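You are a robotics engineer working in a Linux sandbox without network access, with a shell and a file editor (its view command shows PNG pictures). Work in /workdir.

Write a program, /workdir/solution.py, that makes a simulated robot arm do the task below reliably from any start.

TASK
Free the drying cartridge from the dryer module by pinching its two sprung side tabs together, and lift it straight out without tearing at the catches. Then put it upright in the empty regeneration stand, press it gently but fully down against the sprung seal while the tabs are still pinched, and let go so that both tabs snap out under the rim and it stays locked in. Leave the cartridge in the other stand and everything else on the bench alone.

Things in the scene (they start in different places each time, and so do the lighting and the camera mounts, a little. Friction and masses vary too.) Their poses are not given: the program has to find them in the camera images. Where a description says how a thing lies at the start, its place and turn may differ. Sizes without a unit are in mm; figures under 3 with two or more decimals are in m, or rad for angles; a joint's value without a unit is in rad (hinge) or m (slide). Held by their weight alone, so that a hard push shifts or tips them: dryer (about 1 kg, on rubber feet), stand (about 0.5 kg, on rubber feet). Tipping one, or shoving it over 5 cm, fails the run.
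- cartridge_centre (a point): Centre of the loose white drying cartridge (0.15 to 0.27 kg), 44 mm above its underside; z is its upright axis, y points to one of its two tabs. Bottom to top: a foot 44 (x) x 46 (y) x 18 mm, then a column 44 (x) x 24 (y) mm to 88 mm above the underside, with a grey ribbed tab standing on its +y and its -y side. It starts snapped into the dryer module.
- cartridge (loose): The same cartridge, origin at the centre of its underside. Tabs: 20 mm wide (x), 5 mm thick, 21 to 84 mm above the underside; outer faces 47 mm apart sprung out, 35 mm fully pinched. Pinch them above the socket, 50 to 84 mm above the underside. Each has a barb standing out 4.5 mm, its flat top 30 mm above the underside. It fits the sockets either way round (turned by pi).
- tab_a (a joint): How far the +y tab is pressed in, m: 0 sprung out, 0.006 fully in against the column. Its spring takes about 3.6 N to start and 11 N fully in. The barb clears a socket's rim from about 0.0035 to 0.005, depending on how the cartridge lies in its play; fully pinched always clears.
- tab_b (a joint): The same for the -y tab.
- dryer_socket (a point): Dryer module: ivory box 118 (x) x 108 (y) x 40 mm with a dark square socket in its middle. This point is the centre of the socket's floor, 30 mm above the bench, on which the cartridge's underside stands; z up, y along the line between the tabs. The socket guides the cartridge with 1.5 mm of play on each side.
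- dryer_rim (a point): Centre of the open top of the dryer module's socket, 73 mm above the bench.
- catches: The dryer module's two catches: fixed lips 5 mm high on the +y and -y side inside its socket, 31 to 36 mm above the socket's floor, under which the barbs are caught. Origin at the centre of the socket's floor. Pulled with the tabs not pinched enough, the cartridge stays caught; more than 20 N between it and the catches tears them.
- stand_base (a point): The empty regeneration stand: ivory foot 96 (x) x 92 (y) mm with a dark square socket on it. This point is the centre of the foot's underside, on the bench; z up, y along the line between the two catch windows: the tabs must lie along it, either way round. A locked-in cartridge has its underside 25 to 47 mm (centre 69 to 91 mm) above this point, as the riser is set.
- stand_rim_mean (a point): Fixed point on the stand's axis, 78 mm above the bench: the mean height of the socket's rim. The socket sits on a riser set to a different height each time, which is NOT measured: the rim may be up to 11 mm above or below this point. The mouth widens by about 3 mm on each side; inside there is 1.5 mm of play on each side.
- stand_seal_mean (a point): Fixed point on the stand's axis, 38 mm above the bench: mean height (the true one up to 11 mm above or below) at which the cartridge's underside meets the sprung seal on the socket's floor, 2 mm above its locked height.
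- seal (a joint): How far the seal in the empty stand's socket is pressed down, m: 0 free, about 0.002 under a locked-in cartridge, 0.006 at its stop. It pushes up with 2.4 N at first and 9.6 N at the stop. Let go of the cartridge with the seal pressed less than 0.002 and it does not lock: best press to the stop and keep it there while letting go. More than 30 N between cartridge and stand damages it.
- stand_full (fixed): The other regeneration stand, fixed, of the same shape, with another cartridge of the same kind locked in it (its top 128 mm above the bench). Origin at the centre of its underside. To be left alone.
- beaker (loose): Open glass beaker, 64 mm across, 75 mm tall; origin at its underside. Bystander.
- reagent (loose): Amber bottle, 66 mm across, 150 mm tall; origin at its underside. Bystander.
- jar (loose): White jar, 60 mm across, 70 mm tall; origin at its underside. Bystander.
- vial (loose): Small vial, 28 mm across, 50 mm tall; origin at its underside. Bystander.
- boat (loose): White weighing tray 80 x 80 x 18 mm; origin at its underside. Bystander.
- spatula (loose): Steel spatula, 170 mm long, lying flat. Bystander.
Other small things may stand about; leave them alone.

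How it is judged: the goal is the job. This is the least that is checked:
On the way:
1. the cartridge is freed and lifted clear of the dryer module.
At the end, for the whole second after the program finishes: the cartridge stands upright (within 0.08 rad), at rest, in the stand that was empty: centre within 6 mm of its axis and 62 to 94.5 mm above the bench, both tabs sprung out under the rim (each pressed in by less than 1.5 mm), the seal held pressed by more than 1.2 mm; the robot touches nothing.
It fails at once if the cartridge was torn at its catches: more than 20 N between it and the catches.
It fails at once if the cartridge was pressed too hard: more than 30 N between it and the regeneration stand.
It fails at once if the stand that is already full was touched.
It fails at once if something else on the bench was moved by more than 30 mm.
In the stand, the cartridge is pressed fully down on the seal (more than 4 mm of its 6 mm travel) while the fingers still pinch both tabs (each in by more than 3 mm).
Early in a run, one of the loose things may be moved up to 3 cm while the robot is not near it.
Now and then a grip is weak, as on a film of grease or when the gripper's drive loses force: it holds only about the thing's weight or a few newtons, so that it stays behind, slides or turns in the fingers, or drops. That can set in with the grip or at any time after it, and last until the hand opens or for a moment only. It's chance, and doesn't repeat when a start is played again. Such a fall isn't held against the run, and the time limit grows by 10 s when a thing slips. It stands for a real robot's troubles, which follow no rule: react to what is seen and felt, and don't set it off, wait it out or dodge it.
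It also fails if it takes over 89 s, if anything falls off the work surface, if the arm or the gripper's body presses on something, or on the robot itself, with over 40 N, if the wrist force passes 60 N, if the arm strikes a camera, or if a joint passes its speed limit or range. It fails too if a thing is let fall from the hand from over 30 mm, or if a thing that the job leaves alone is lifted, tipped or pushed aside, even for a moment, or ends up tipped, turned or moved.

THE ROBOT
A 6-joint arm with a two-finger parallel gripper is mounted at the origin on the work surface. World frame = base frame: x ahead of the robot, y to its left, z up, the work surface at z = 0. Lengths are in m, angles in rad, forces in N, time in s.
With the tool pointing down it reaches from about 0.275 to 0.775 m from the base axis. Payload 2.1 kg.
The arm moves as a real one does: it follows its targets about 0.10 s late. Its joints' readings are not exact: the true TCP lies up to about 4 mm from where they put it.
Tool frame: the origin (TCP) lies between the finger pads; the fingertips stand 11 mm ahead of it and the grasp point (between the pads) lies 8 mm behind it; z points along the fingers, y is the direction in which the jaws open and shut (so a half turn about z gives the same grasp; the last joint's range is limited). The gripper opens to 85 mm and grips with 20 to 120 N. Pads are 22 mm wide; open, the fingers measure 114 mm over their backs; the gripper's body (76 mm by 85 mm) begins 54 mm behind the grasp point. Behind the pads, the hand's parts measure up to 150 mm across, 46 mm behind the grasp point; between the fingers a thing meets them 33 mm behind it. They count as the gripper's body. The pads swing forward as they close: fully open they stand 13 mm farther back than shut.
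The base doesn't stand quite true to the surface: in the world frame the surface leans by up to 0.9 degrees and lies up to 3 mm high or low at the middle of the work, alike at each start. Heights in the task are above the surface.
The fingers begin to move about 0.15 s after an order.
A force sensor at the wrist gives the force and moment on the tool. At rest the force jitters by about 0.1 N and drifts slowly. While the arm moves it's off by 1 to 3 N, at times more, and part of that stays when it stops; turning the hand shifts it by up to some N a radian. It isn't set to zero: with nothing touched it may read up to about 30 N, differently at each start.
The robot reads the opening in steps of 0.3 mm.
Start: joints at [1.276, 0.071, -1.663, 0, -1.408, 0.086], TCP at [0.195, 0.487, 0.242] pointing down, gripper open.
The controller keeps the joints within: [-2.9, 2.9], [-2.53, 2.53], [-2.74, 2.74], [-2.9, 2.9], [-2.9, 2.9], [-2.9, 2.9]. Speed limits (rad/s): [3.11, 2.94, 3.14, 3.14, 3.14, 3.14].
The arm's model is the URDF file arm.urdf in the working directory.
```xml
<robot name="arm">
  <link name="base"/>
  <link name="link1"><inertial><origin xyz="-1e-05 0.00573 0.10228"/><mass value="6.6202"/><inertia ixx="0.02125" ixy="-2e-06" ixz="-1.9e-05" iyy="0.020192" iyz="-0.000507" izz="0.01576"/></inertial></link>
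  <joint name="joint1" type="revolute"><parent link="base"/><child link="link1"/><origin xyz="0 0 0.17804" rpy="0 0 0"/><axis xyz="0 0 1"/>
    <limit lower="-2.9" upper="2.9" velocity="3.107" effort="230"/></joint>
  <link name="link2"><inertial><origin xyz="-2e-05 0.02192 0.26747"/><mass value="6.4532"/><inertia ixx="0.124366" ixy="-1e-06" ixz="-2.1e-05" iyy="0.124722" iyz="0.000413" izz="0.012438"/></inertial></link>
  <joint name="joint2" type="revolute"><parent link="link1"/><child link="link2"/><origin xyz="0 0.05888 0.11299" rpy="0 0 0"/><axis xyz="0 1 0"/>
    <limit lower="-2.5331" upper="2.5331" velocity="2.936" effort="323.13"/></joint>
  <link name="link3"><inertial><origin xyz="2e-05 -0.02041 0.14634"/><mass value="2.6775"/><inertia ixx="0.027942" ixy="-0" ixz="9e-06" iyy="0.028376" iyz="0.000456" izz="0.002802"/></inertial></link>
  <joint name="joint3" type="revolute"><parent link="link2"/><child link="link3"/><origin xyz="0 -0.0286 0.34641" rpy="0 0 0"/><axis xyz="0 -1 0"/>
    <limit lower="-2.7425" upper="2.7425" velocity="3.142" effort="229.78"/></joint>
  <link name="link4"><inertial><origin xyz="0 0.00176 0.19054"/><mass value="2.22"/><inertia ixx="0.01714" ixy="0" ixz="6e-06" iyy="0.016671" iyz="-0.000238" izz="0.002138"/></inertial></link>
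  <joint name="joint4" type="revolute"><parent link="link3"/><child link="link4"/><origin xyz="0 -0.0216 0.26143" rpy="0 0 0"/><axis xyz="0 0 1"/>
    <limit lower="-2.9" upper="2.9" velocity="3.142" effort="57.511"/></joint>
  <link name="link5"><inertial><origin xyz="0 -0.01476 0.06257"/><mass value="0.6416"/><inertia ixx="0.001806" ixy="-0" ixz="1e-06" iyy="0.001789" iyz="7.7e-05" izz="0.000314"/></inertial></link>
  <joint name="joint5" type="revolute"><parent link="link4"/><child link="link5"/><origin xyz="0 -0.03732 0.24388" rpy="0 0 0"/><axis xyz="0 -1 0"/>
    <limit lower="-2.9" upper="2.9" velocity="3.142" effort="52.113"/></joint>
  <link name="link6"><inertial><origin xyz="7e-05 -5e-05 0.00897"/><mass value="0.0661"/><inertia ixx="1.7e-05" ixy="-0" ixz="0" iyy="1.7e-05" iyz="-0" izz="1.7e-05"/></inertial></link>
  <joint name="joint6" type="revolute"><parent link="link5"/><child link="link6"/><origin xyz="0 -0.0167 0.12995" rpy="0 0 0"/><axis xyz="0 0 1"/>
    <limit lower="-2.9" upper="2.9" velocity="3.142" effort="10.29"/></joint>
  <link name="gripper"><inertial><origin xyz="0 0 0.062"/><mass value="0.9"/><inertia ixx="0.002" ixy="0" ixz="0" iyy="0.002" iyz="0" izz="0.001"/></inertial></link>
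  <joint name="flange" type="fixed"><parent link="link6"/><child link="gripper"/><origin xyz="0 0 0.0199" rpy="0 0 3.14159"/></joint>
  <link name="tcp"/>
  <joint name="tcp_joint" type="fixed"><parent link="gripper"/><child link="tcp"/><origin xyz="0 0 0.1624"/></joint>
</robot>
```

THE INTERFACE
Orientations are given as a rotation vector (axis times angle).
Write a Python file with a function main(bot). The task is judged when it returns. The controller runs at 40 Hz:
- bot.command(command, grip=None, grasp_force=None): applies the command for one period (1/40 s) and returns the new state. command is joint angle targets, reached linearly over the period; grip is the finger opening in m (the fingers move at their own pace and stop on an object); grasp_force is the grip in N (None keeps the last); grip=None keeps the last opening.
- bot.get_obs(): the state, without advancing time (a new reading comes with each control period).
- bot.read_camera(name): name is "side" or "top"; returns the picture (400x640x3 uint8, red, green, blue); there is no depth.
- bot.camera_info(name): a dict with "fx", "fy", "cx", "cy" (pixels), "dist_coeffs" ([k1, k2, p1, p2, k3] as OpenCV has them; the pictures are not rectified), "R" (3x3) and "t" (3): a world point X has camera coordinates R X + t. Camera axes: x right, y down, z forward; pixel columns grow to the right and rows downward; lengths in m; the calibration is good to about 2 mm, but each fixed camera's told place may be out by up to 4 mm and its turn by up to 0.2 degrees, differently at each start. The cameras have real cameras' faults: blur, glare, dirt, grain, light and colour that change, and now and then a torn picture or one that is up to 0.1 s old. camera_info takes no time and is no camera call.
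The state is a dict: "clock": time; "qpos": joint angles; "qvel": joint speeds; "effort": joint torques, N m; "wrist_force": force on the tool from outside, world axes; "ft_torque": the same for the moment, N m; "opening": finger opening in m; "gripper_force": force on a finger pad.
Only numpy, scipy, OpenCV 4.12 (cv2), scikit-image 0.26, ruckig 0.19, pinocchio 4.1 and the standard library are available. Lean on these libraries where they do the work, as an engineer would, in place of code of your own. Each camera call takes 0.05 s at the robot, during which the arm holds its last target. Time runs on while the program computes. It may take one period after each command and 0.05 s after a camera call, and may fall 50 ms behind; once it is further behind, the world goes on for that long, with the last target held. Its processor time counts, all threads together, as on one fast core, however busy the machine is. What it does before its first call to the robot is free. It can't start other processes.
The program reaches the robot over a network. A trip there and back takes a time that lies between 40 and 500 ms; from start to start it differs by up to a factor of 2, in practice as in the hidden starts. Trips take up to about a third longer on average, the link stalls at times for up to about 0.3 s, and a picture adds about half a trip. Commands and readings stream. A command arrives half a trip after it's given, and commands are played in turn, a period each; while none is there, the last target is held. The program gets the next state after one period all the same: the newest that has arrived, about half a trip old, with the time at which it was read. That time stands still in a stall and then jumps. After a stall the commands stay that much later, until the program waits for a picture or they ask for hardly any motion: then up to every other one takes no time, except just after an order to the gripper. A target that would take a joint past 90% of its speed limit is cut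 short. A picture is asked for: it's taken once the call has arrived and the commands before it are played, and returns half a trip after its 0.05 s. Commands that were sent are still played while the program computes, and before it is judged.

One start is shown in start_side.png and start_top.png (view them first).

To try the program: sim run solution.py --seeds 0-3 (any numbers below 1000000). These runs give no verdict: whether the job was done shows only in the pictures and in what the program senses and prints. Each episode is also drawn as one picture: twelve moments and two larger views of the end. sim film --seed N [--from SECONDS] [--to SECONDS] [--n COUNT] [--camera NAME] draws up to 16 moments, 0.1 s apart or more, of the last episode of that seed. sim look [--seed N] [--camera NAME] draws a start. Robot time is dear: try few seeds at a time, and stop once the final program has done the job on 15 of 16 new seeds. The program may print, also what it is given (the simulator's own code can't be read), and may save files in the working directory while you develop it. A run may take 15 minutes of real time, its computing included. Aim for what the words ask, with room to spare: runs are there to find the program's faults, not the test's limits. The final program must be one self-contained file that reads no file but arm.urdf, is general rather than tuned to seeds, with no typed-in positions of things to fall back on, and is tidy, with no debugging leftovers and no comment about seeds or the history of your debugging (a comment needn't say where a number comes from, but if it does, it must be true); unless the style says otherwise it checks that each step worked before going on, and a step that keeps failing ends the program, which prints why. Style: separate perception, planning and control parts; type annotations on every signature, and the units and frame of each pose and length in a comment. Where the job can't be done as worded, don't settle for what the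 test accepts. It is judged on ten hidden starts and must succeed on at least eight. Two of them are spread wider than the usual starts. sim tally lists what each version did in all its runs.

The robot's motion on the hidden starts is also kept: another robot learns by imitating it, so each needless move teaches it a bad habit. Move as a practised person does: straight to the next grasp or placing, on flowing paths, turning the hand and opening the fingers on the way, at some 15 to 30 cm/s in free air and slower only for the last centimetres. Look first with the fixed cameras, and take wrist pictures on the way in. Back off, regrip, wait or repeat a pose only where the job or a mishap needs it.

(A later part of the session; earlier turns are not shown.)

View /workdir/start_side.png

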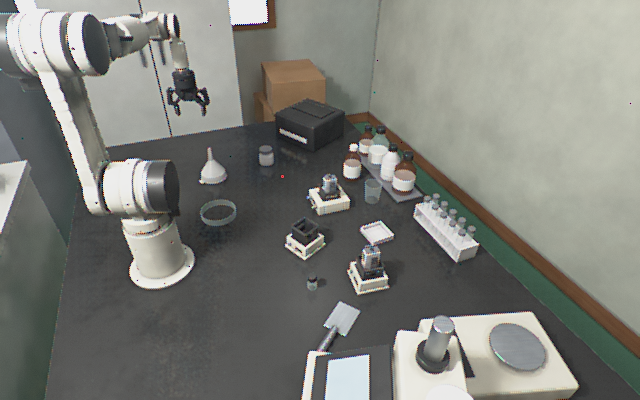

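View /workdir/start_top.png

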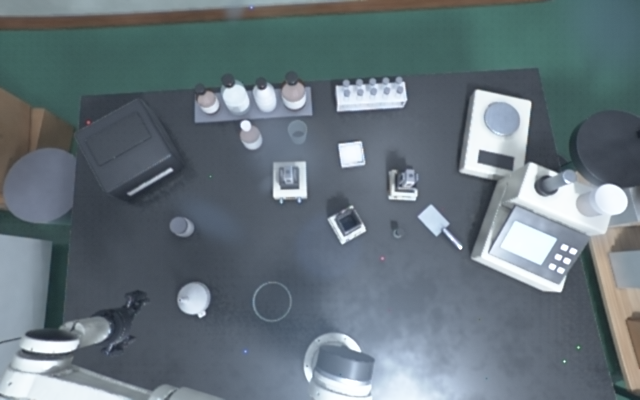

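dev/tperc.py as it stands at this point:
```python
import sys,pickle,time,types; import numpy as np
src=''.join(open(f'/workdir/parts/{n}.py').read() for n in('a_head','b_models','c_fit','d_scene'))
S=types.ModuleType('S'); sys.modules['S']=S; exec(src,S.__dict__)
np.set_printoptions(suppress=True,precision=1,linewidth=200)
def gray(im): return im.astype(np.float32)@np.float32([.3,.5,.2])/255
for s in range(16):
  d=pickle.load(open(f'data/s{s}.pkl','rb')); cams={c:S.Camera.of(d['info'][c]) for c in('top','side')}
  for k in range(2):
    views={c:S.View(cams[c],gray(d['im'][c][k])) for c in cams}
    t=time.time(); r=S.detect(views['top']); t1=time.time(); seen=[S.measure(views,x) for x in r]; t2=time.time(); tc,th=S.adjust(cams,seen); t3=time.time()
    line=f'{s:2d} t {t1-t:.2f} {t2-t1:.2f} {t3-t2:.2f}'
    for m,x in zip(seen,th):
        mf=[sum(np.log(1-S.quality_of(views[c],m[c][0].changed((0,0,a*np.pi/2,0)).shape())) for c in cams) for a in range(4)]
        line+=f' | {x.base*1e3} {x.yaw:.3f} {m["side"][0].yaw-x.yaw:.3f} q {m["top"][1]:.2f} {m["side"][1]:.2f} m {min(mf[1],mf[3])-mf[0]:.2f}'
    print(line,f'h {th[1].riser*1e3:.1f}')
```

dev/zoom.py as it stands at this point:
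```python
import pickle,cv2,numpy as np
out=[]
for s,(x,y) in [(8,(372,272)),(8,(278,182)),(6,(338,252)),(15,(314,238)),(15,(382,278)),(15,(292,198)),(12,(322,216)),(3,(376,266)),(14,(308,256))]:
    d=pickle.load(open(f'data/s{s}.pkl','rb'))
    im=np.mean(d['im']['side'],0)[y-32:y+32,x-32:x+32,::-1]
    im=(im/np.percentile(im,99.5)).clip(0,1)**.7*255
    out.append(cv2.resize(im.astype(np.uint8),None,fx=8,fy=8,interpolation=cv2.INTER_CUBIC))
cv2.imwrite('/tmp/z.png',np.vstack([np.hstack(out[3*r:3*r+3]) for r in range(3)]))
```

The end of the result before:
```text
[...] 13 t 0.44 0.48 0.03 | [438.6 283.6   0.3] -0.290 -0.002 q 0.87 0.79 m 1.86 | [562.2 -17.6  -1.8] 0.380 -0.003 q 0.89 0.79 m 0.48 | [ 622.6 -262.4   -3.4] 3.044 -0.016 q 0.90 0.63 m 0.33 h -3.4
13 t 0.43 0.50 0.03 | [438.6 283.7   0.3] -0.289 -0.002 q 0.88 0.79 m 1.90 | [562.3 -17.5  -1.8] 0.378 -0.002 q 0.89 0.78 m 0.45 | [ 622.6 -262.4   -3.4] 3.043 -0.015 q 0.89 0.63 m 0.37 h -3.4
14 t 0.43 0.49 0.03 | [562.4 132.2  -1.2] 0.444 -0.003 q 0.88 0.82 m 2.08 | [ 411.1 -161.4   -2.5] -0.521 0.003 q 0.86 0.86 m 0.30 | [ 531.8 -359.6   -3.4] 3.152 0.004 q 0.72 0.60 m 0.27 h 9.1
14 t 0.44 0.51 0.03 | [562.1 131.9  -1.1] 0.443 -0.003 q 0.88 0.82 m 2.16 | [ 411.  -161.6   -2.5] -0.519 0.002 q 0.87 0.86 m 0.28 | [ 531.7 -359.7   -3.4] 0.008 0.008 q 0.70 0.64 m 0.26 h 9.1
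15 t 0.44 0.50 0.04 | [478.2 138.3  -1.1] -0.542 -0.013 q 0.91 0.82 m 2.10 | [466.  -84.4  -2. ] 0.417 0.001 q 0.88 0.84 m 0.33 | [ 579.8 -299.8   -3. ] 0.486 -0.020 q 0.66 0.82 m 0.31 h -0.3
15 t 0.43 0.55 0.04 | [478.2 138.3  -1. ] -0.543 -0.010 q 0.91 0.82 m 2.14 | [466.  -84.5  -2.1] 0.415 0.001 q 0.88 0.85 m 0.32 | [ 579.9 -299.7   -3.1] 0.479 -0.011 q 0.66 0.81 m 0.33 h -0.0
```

```bash
cd /workdir; cat > dev/exp1.py <<'E'
import sys,pickle,types; import numpy as np, pinocchio as pin
src=''.join(open(f'/workdir/parts/{n}.py').read() for n in('a_head','b_models','c_fit','d_scene'))
S=types.ModuleType('S'); sys.modules['S']=S; exec(src,S.__dict__)
M=pin.buildModelFromUrdf('arm.urdf'); D=M.createData(); F=M.getFrameId('tcp'); DOWN=np.diag([-1.,1,-1])
def fk(q): pin.framesForwardKinematics(M,D,q); return D.oMf[F].copy()
def ik(p,q):
    R=S.turn(p[3])@DOWN
    for _ in range(4):
        T=fk(q); e=np.r_[p[:3]-T.translation,pin.log3(R@T.rotation.T)]
        q=q+np.linalg.solve(pin.computeFrameJacobian(M,D,q,F,pin.LOCAL_WORLD_ALIGNED),e)
    return q
def mj(t): t=np.clip(t,0,1); return t**3*(10-15*t+6*t*t)
def main(bot):
    L=dict(log=[],pics=[],info={c:bot.camera_info(c) for c in('top','side')})
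    try: run(bot,L)
    finally:
        fn=f"data/e_{abs(hash(tuple(np.round(L['info']['top']['t'],6))))%10**8}.pkl"; pickle.dump(L,open(fn,'wb')); print(fn)
def run(bot,L):
    cams={c:S.Camera.of(L['info'][c]) for c in L['info']}
    st=dict(q=bot.get_obs()['qpos'].copy(),tag='',g=.085); T=fk(st['q']); R=T.rotation@DOWN
    st['p']=np.r_[T.translation,np.arctan2(R[1,0],R[0,0])]; print(st['p'])
    def look(c):
        im=bot.read_camera(c); L['pics'].append((st['tag'],c,im,st['p'].copy(),bot.get_obs())); return S.View(cams[c],im.astype(np.float32)@np.float32([.3,.5,.2])/255)
    def step(p=None,g=None):
        if p is not None: st['p']=np.array(p)
        if g is not None: st['g']=g
        st['q']=ik(st['p'],st['q']); o=bot.command(st['q'],g,30.)
        L['log'].append(dict(o,tag=st['tag'],cmd=st['p'].copy(),g=st['g'],tcp=fk(o['qpos']).translation)); st['o']=o; return o
    def play(strokes,g=None):
        p0=st['p'].copy()
        for t in np.arange(1,int(max(a+b for a,b,_ in strokes)*40)+2)/40: step(p0+sum(mj((t-a)/b)*np.array(d) for a,b,d in strokes),g)
    def hold(n,g=None): return np.mean([step(None,g)['wrist_force'] for _ in range(n)][-5:],0)
    views={c:look(c) for c in cams}
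    seen=[S.measure(views,x) for x in S.detect(views['top'])]; tc,(dr,sd,fu)=S.adjust(cams,seen); print(dr,sd)
    yaw=S.nearest_half_turn(dr.yaw,st['p'][3]-1.); G=.068
    st['tag']='approach'; play([(0,1.9,np.r_[dr.base+[0,0,.15],yaw]-st['p'])],.072); hold(6); look('side'); look('top')
    st['tag']='down'; play([(0,.8,[0,0,.03+G-.15,0])]); f0=hold(16); look('side')
    st['tag']='close'; ax=np.array([-np.sin(yaw),np.cos(yaw),0,0]); g=.072; p0=st['p'].copy()
    while g>.030:
        fy=(st['o']['wrist_force']-f0)@ax[:3]
        if abs(fy)<1.: g-=.0004
        step(st['p']+ax*np.clip(np.sign(fy)*max(abs(fy)-.5,0)*.0015,-.006,.006)/40,g)
    for _ in range(30):
        fy=(st['o']['wrist_force']-f0)@ax[:3]
        step(st['p']+ax*np.clip(np.sign(fy)*max(abs(fy)-.5,0)*.0005,-.003,.003)/40,g)
    sh=(st['p']-p0); print('shift',sh@ax,'open',st['o']['opening'])
    st['tag']='carry'; y2=S.nearest_half_turn(sd.yaw,yaw); rim=sd.base[2]+.078+sd.riser
    tgt=sd.base[:2]+sh[:2]-st['p'][:2]; top=.15+G
    play([(0,1.3,[0,0,top-st['p'][2],0]),(.6,1.9,[*tgt,0,y2-yaw]),(1.9,1.1,[0,0,rim+.02+G-top,0])]); hold(8); look('side'); look('top'); f0=hold(8)
    st['tag']='insert'; play([(0,.6,[0,0,-.014,0])]); f0=hold(14); n=0
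    while st['p'][2]>rim-.055+G:
        f=st['o']['wrist_force']-f0; n+=1
        if f[2]>13 or n>700: break
        d=rim+G-st['p'][2]
        v=.012 if .012<d<.03 else .004
        if f[2]>8: v=.0015
        lat=np.sign(f[:2])*np.maximum(abs(f[:2])-.8,0)*.0006
        step(st['p']+np.r_[np.clip(lat,-.003,.003),-v,0]/40)
    hold(16); print('depth',rim+G-st['p'][2],st['o']['wrist_force']-f0); look('side')
    st['tag']='open'
    for g in np.arange(.03,.06,.0006): step(None,g)
    hold(14,.07); st['tag']='leave'; play([(0,.8,[0,0,.08,0])]); hold(4); look('side')
E
sim run dev/exp1.py --seeds 0-1
cat > dev/plot.py <<'E'
import pickle,sys,numpy as np,cv2
def plot(fn,out,t0=0,t1=99):
    L=pickle.load(open(fn,'rb'))['log']; L=[l for l in L if t0<=l['clock']<=t1]
    g=lambda k:np.array([l[k] for l in L]); t=g('clock'); W,H=1700,230
    yaw=g('cmd')[:,3]; F=g('wrist_force'); F=F-F[0]; T=g('ft_torque'); T=T-T[0]
    rows=[('force xyz',F),('torque',T),('z mm cmd/meas',np.c_[g('cmd')[:,2],g('tcp')[:,2]]*1e3),('xy cmd-last mm',(g('cmd')[:,:2]-g('cmd')[-1,:2])*1e3),('open cmd/meas, gforce',np.c_[g('g')*1e3,g('opening')*1e3,g('gripper_force')])]
    ims=[]
    for n,Y in rows:
        im=np.full((H,W,3),255,np.uint8); lo,hi=Y.min(),Y.max()+1e-6
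        X=((t-t[0])/(t[-1]-t[0])*(W-70)+60).astype(int)
        for v in np.linspace(lo,hi,6):
            y=int(H-8-(v-lo)/(hi-lo)*(H-20)); cv2.line(im,(60,y),(W,y),(230,230,230)); cv2.putText(im,'%.3g'%v,(0,y+4),0,.45,(0,0,0))
        for s in np.arange(np.ceil(t[0]),t[-1]):
            x=int((s-t[0])/(t[-1]-t[0])*(W-70)+60); cv2.line(im,(x,0),(x,H),(230,230,230)); cv2.putText(im,'%d'%s,(x,H-2),0,.4,(0,0,0))
        for i in range(1,len(L)):
            if L[i]['tag']!=L[i-1]['tag']: cv2.line(im,(X[i],0),(X[i],H),(120,120,120)); cv2.putText(im,L[i]['tag'],(X[i],26),0,.4,(0,0,0))
        for k in range(Y.shape[1]): cv2.polylines(im,[np.c_[X,H-8-(Y[:,k]-lo)/(hi-lo)*(H-20)].astype(np.int32)],False,[(0,0,220),(0,160,0),(220,0,0)][k],1,cv2.LINE_AA)
        cv2.putText(im,n,(70,12),0,.5,(0,0,0)); ims.append(im)
    cv2.imwrite(out,np.vstack(ims))
if __name__=='__main__': plot(sys.argv[1],sys.argv[2],*map(float,sys.argv[3:]))
E
ls data pics
```

```text
seed 0: stopped at 14.35 s: the force at the wrist passed 60 N (14.35 s, 0.25 s of it while the program computed)
  peaks (forces smoothed over 0.04 s; joint_speed as a share of its limit): {'wrist_N': 60.13, 'joint_speed': 0.32}
  printed:
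    [ 0.19503471  0.48723342  0.24203656 -1.95159435]
    Thing(kind='dryer', base=array([ 0.48632923,  0.26410836, -0.00050367]), yaw=np.float64(-0.5782117697952851), riser=np.float64(0.0)) Thing(kind='empty stand', base=array([ 0.60002301, -0.2262761 , -0.00342219]), yaw=np.float64(-0.6002063304994124), riser=np.float64(-0.009989099055946327))
    shift 0.0034810742862298807 open 0.03094
    data/e_68017632.pkl
seed 1: ran (21.11 s, 0.28 s of it while the program computed)
  peaks (forces smoothed over 0.04 s; joint_speed as a share of its limit): {'wrist_N': 24.35, 'joint_speed': 0.25}
  printed:
    [ 0.19503316  0.48723172  0.24203142 -1.95160115]
    Thing(kind='dryer', base=array([ 0.44109734,  0.35619151, -0.00175731]), yaw=np.float64(0.537350172514532), riser=np.float64(0.0)) Thing(kind='empty stand', base=array([ 0.48389194, -0.03441276, -0.00419856]), yaw=np.float64(0.049223255754581766), riser=np.float64(0.002552217826447705))
    shift 0.004586067221234053 open 0.031459999999999995
    depth 2.499999999935887e-05 [-3.3813394  -0.35938259 19.88990546]
    data/e_83202261.pkl
seed 0 drawn, picture: /workdir/pics/film_18_0.png
seed 1 drawn, picture: /workdir/pics/film_18_1.png
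2 run
data:
e_68017632.pkl
e_83202261.pkl
s0.pkl
s1.pkl
s10.pkl
s11.pkl
s12.pkl
s13.pkl
s14.pkl
s15.pkl
s2.pkl
s3.pkl
s4.pkl
s5.pkl
s6.pkl
s7.pkl
s8.pkl
s9.pkl

pics:
film_18_0.png
film_18_1.png
look_1.png
look_2.png
part_0_8.png
part_1_8.png
```

```bash
cd /workdir; mv data/e_68017632.pkl data/e0.pkl; mv data/e_83202261.pkl data/e1.pkl; python3 dev/plot.py data/e0.pkl /tmp/p0.png;  python3 dev/plot.py data/e1.pkl /tmp/p1.png
```

View /tmp/p0.png

View /tmp/p1.png

View /workdir/pics/film_18_1.png

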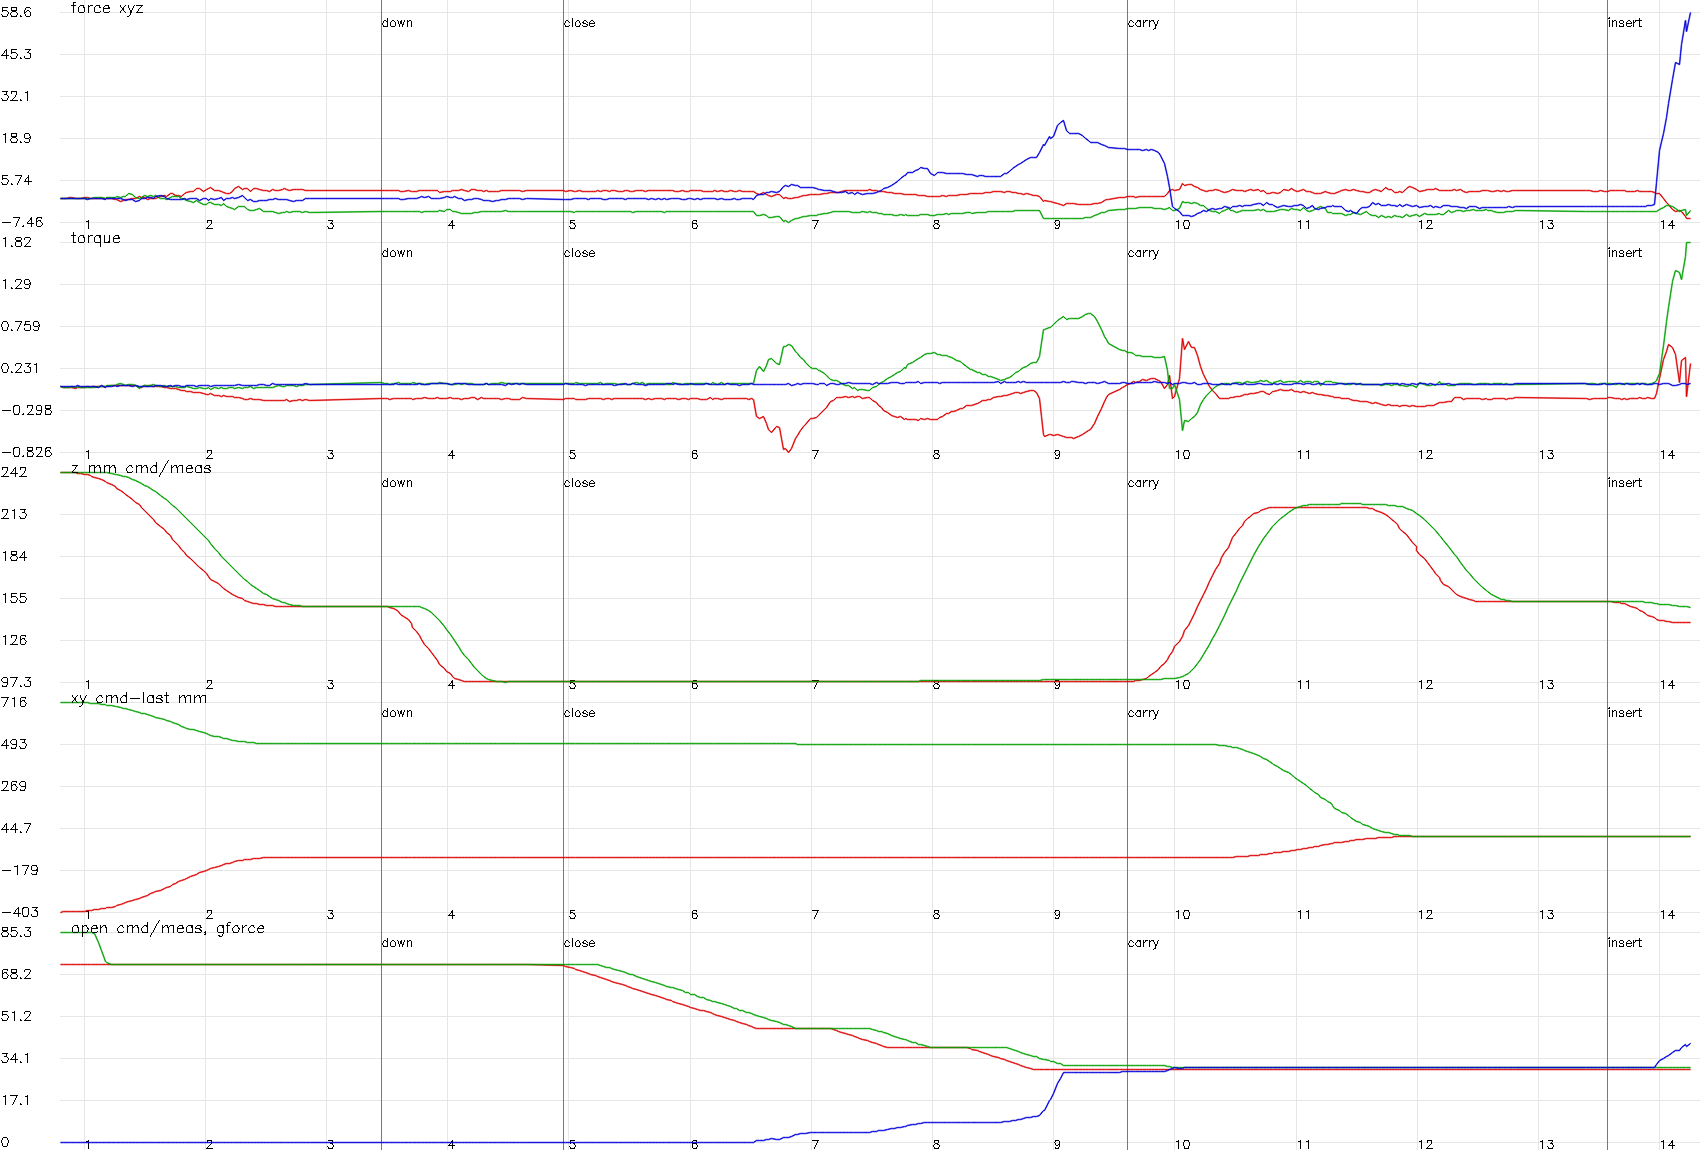

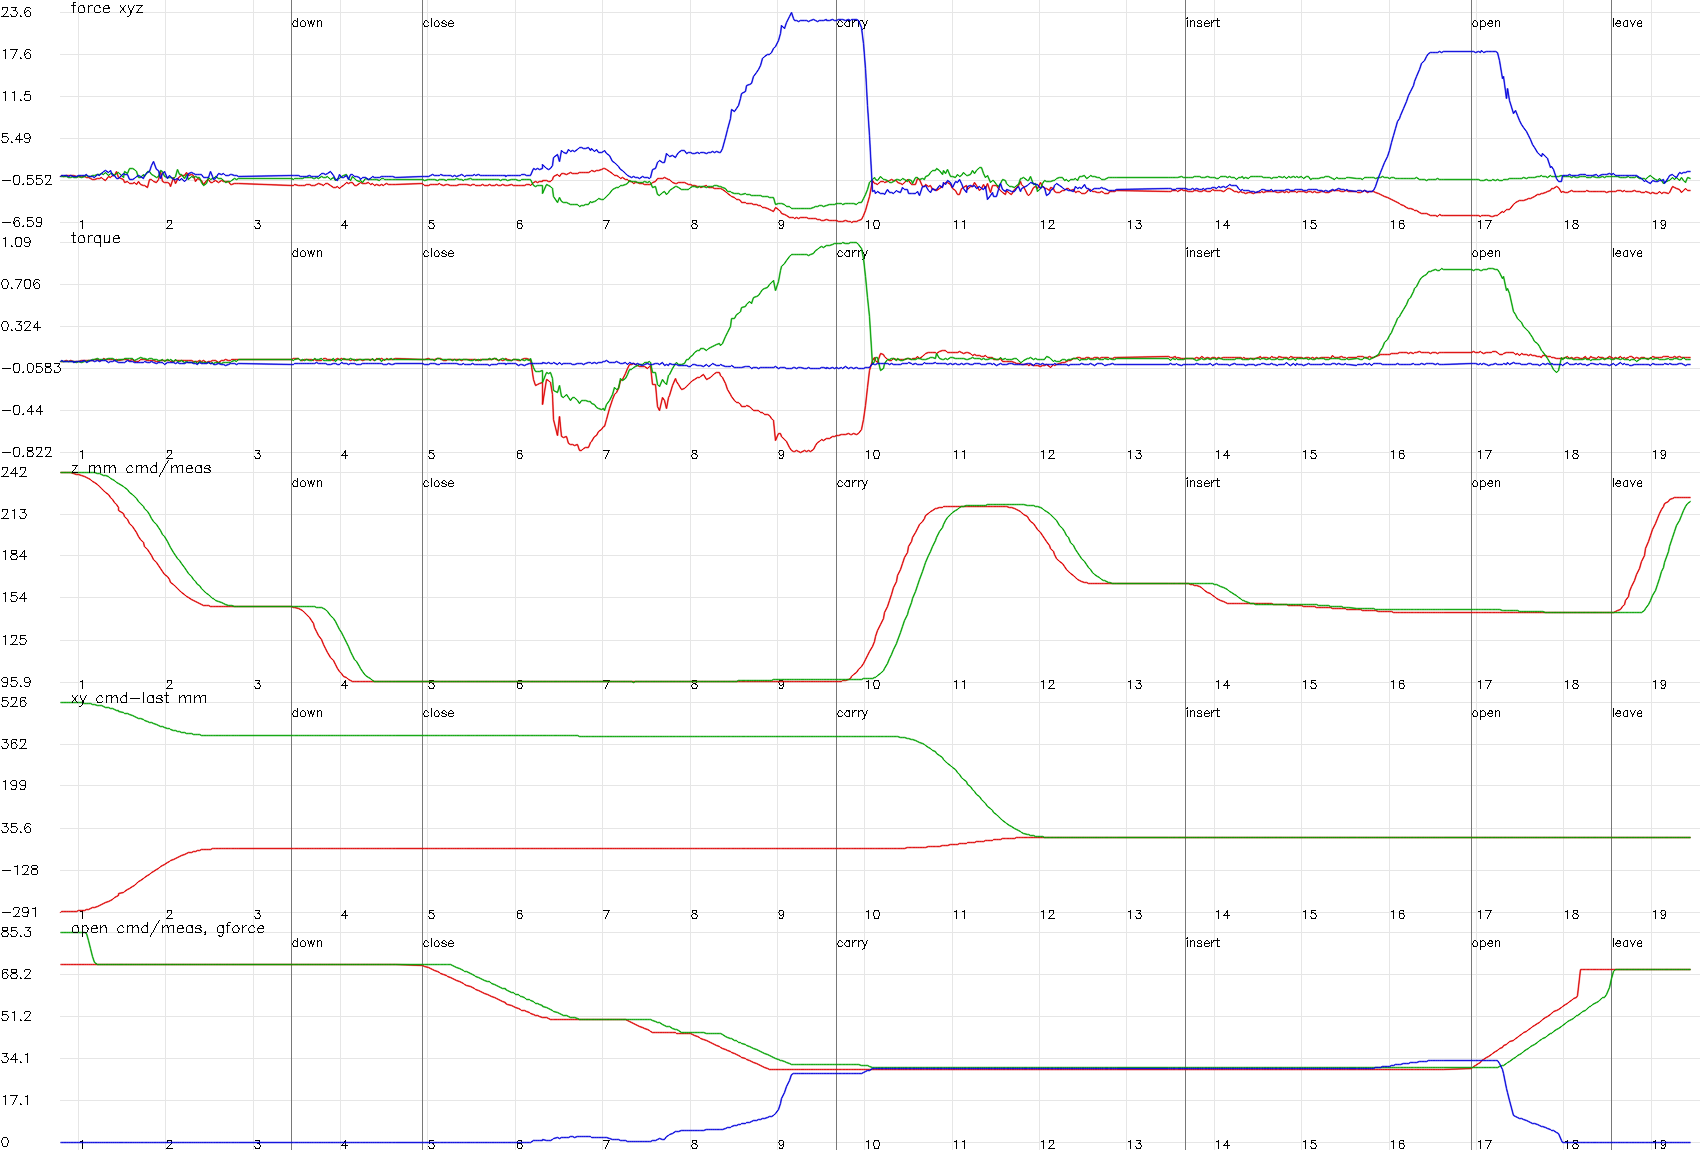

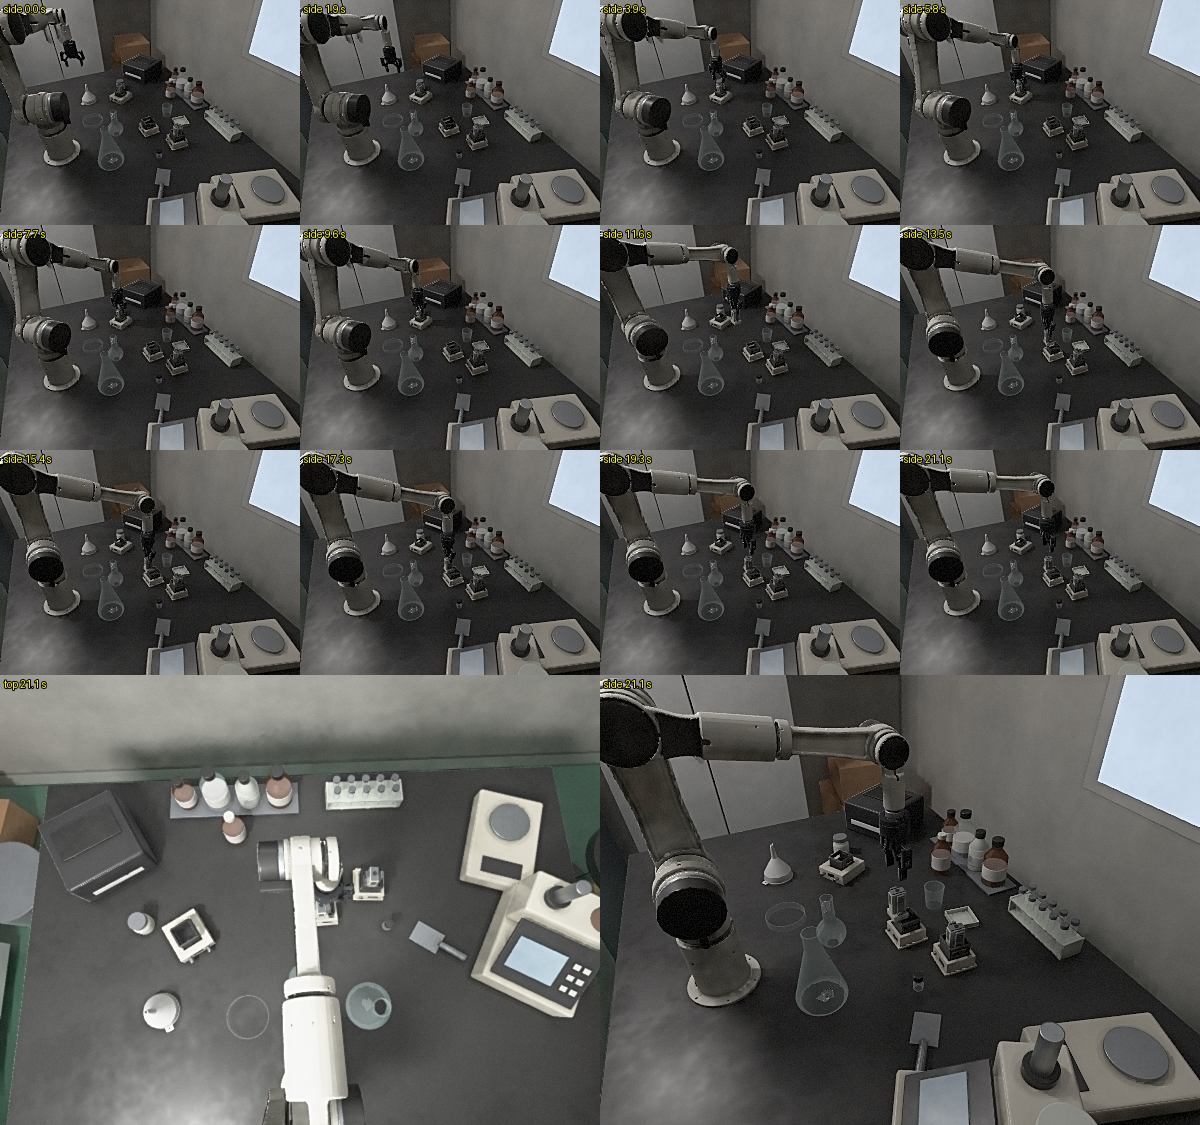

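```bash
cd /workdir; cat > dev/pics.py <<'E'
import sys,pickle,types,cv2; import numpy as np
src=''.join(open(f'/workdir/parts/{n}.py').read() for n in('a_head','b_models','c_fit','d_scene'))
S=types.ModuleType('S'); sys.modules['S']=S; exec(src,S.__dict__)
rows=[]
for fn,sd in (('e0',(.6,-.226,.09)),('e1',(.484,-.034,.09))):
    L=pickle.load(open(f'data/{fn}.pkl','rb')); cams={c:S.Camera.of(L['info'][c]) for c in L['info']}
    row=[]
    P=L['pics']
    for i,(tag,c,im,p,o) in enumerate(P[:7]):
        if i==0: continue
        ctr=np.array(sd) if tag in('','carry') else np.r_[p[:2],.09]
        u=cams[c].project(ctr); z=cv2.getRectSubPix(im,(80,80),tuple(u.round()+.5))[...,::-1]
        z=(z/np.percentile(z,99.5)).clip(0,1)**.7*255
        row.append(cv2.resize(z.astype(np.uint8),None,fx=6,fy=6,interpolation=cv2.INTER_CUBIC))
    rows+= [np.hstack(row[:3]),np.hstack(row[3:])]
cv2.imwrite('/tmp/z.png',np.vstack(rows))
E
python3 dev/pics.py
```

View /tmp/z.png

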